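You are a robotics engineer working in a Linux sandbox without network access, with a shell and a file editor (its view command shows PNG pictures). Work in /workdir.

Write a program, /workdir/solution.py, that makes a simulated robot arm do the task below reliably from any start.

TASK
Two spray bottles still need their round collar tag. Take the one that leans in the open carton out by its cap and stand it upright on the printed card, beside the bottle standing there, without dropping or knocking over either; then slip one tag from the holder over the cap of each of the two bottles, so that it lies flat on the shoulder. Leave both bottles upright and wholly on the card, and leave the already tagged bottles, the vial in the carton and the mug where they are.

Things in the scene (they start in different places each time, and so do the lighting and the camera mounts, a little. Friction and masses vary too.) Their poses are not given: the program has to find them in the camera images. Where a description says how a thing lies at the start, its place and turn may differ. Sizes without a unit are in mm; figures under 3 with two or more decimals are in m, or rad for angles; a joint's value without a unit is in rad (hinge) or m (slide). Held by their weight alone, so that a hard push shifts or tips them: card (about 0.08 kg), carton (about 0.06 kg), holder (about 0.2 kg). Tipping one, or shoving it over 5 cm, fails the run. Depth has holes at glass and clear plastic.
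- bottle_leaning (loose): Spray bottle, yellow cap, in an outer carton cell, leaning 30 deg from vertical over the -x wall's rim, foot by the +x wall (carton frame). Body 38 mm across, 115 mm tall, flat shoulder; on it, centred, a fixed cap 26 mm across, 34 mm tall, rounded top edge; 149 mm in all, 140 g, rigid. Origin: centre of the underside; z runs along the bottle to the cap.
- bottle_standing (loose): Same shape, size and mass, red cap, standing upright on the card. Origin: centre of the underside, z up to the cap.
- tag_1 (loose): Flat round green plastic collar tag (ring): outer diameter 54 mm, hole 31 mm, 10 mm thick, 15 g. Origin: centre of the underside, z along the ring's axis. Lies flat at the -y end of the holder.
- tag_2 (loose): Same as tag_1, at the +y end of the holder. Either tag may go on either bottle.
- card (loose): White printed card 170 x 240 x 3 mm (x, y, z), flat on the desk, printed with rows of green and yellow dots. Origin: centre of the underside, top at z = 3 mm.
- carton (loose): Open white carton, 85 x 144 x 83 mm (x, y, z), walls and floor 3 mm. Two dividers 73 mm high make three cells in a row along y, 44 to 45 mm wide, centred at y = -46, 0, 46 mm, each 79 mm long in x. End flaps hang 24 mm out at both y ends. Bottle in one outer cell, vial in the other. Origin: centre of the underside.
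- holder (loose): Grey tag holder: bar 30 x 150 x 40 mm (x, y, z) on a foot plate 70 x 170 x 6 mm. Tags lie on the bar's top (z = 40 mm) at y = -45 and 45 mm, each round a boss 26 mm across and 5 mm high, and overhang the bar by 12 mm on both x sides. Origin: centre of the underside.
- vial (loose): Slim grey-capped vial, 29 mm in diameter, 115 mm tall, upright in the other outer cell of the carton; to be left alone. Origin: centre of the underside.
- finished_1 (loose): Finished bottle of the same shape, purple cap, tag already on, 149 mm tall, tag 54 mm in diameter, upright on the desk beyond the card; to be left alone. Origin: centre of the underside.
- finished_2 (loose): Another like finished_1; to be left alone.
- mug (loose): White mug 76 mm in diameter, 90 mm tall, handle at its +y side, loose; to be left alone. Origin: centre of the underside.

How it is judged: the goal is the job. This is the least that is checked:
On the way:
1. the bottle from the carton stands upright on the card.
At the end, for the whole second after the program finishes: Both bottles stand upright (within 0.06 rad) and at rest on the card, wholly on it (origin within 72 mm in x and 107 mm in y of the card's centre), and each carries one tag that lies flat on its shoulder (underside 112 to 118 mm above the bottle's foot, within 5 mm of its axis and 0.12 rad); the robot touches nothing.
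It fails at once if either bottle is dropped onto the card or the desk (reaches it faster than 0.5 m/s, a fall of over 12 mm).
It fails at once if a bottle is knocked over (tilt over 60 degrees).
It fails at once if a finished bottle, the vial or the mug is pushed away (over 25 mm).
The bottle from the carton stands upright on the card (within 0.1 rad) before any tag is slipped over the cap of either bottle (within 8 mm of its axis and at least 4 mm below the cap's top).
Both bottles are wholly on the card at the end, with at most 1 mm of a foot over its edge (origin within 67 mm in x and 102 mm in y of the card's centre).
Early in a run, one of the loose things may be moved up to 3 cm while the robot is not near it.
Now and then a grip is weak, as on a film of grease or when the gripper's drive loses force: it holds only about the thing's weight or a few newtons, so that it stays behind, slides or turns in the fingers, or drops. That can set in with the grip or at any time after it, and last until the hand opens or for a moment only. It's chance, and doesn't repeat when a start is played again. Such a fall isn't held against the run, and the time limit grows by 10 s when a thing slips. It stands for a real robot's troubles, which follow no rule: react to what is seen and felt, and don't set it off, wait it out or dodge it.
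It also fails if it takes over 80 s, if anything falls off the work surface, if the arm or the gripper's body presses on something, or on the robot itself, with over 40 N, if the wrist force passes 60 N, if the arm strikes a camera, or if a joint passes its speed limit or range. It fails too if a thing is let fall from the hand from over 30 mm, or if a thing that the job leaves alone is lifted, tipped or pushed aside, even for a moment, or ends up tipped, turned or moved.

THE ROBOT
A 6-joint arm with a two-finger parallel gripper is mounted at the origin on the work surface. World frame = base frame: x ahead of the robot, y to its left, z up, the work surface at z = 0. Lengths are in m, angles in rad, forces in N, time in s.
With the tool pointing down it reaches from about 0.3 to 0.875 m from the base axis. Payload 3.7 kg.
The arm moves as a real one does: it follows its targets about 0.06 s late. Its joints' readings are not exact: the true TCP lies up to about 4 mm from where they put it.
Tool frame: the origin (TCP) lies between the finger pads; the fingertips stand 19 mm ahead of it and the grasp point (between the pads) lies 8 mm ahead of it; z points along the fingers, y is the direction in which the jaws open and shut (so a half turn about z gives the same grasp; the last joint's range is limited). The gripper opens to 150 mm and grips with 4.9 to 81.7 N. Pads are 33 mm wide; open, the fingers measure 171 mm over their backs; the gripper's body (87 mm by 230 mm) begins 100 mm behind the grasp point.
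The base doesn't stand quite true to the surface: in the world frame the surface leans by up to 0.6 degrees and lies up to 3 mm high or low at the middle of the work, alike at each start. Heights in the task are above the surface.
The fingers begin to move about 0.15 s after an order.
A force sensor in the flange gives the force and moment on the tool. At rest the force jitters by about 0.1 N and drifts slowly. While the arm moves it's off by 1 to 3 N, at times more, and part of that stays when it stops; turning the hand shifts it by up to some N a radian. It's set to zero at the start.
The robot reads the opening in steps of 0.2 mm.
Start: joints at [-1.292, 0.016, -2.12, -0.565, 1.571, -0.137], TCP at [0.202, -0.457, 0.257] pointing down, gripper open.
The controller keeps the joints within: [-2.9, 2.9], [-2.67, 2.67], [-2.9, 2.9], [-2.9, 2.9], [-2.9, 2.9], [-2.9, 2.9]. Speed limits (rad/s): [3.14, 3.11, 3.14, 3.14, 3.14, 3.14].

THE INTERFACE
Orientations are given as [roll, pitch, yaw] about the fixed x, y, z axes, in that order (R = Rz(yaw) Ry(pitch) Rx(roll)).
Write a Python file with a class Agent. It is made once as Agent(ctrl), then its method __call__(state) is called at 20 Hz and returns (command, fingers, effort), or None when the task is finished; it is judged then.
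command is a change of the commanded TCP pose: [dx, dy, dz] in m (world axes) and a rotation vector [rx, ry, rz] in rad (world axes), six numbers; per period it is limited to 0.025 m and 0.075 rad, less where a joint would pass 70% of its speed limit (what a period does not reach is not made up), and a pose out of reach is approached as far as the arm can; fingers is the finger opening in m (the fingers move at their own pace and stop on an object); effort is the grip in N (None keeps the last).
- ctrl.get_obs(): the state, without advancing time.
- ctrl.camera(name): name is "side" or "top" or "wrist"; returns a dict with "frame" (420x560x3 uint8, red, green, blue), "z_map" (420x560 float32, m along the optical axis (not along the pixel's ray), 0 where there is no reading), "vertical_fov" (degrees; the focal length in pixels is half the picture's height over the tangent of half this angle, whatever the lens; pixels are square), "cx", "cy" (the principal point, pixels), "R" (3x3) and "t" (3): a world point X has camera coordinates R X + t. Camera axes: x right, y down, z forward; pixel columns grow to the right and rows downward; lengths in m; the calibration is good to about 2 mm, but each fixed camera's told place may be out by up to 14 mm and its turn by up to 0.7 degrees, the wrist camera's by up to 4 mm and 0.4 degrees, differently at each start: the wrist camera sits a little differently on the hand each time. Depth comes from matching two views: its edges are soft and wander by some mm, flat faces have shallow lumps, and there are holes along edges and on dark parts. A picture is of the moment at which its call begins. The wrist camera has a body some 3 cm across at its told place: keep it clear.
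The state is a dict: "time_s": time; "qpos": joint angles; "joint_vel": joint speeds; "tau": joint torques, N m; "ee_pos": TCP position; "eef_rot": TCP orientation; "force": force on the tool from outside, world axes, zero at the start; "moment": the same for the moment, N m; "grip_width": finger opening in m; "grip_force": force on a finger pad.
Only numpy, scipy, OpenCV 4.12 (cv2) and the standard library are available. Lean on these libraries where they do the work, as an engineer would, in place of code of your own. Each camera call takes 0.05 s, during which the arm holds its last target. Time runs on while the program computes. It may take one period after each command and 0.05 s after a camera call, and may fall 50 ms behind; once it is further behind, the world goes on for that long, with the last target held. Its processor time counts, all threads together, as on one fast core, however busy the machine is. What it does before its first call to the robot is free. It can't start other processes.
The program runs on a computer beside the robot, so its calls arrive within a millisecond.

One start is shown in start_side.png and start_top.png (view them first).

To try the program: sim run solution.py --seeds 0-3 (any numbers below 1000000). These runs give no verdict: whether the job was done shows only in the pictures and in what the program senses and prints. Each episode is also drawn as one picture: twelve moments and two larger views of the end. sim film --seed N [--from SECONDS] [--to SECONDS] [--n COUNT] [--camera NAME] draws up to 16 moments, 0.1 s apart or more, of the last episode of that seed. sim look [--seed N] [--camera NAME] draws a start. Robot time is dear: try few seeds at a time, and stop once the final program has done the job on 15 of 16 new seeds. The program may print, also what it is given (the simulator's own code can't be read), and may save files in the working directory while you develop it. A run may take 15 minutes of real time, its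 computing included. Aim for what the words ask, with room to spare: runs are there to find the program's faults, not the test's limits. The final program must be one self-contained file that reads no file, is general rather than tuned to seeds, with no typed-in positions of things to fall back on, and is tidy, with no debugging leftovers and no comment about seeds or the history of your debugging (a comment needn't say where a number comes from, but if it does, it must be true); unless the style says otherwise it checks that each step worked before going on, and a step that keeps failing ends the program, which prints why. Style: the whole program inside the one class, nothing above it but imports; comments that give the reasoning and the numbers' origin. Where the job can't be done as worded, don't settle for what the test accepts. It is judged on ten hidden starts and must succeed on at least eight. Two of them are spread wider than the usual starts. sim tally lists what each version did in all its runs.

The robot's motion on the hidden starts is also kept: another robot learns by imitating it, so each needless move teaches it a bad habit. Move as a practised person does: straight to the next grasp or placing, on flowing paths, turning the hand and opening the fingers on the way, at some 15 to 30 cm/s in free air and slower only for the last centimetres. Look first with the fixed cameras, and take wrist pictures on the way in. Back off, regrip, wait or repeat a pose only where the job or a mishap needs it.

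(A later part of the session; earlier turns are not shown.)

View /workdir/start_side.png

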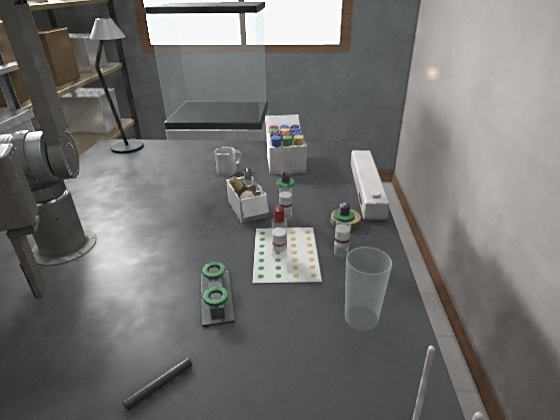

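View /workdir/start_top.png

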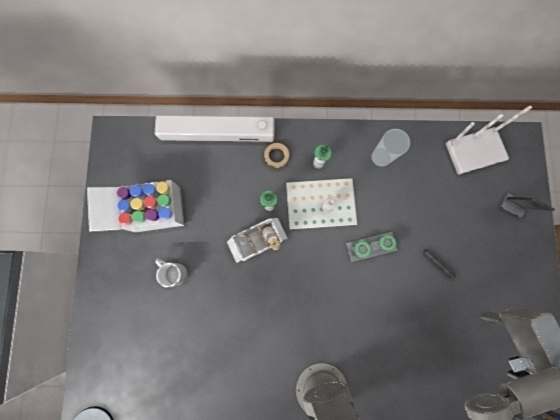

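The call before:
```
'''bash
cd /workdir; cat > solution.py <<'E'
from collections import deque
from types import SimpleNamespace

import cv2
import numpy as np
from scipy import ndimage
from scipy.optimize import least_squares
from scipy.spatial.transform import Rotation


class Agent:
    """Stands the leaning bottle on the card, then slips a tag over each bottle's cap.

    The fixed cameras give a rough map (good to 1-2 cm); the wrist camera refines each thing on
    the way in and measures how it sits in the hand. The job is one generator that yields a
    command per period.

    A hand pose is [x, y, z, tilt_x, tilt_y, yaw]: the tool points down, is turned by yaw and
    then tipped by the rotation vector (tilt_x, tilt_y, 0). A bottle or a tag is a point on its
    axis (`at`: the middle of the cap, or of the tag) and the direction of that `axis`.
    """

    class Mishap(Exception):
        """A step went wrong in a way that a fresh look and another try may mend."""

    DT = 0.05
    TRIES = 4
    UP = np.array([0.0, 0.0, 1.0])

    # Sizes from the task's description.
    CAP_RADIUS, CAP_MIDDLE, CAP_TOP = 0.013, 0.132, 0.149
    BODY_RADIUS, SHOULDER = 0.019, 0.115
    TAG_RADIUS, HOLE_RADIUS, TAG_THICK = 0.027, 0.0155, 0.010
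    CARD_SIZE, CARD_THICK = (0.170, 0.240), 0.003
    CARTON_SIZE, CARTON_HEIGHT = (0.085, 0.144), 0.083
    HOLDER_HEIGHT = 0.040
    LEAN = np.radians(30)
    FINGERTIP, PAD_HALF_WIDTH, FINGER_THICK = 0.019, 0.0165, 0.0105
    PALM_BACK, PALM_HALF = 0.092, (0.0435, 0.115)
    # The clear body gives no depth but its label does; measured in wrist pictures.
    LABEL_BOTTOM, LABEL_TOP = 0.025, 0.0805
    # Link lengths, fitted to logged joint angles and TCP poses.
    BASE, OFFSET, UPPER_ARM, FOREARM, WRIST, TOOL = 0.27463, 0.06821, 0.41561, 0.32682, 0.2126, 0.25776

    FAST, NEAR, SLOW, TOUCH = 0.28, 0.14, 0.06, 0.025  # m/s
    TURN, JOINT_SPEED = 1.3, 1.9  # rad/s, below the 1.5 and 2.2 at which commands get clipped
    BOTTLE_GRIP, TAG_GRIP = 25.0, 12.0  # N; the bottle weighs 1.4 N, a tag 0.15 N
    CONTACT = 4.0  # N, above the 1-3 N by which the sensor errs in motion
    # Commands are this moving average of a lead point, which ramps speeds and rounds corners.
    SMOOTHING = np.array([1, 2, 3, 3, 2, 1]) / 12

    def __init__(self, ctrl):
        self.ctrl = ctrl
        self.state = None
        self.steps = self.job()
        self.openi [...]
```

View /workdir/pics/z.png

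```text
0 0.33 [0.111, 0.375, 0.106, 0.094] [0.456 0.1  ] -0.1 [ 0.49  -0.373  0.127] [-0.48  0.15  0.87] [0.484 0.115 0.135] [array([0.663, 0.281, 0.039]), array([0.637, 0.195, 0.041])] 2435 [0. 0.]
1 0.34 [0.105, 0.288, 0.116, 0.108] [0.424 0.02 ] 0.1 [ 0.402 -0.216  0.127] [-0.49 -0.09  0.87] [ 0.472 -0.047  0.135] [array([0.66 , 0.271, 0.041]), array([0.632, 0.186, 0.039])] 2655 [0.26 0.  ]
2 0.33 [0.111, 0.358, 0.092, 0.093] [0.519 0.095] 0.03 [ 0.602 -0.176  0.127] [-0.5   0.02  0.87] [0.505 0.096 0.135] [array([0.672, 0.152, 0.039]), array([0.66 , 0.24 , 0.038])] 2500 [0. 0.]
3 0.34 [0.11, 0.374, 0.117, 0.117] [ 0.582 -0.1  ] -0.1 [ 0.413 -0.376  0.127] [-0.46  0.19  0.87] [ 0.562 -0.098  0.135] [array([0.519, 0.208, 0.039]), array([0.51 , 0.12 , 0.039])] 2492 [0. 0.]
4 0.34 [0.116, 0.367, 0.115, 0.103] [0.506 0.095] -0.1 [ 0.486 -0.239  0.127] [-0.46  0.19  0.87] [0.532 0.055 0.135] [array([0.556, 0.289, 0.041]), array([0.552, 0.379, 0.043])] 2612 [0.14 0.  ]
5 0.33 [0.106, 0.234, 0.098, 0.094] [ 0.638 -0.035] -0.03 [0.521 0.254 0.127] [-0.49  0.09  0.87] [0.617 0.029 0.135] [array([ 0.402, -0.235,  0.039]), array([ 0.381, -0.322,  0.04 ])] 2548 [0. 0.]
6 0.33 [0.103, 0.11, 0.106, 0.328] [0.442 0.015] -0.03 [0.618 0.217 0.127] [-0.5   0.05  0.87] [ 0.453 -0.052  0.135] [array([ 0.672, -0.235,  0.04 ]), array([ 0.608, -0.172,  0.042])] 2521 [0. 0.]
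7 0.34 [0.107, 0.374, 0.097, 0.097] [ 0.618 -0.05 ] -0.03 [ 0.467 -0.339  0.127] [-0.49  0.12  0.87] [0.655 0.021 0.135] [array([0.492, 0.323, 0.04 ]), array([0.457, 0.403, 0.04 ])] 2601 [0. 0.]
8 0.33 [0.102, 0.247, 0.136, 0.124] [ 0.495 -0.095] 0.03 [0.471 0.191 0.127] [-0.5   0.05  0.87] [ 0.53  -0.121  0.135] [array([ 0.473, -0.295,  0.041]), array([ 0.476, -0.388,  0.038])] 2495 [0.14 0.  ]
9 0.34 [0.107, 0.316, 0.101, 0.093] [ 0.598 -0.12 ] 0.03 [0.585 0.271 0.127] [-0.5  -0.05  0.87] [ 0.553 -0.048  0.135] [array([ 0.425, -0.314,  0.042]), array([ 0.404, -0.404,  0.038])] 2473 [0. 0.]
```

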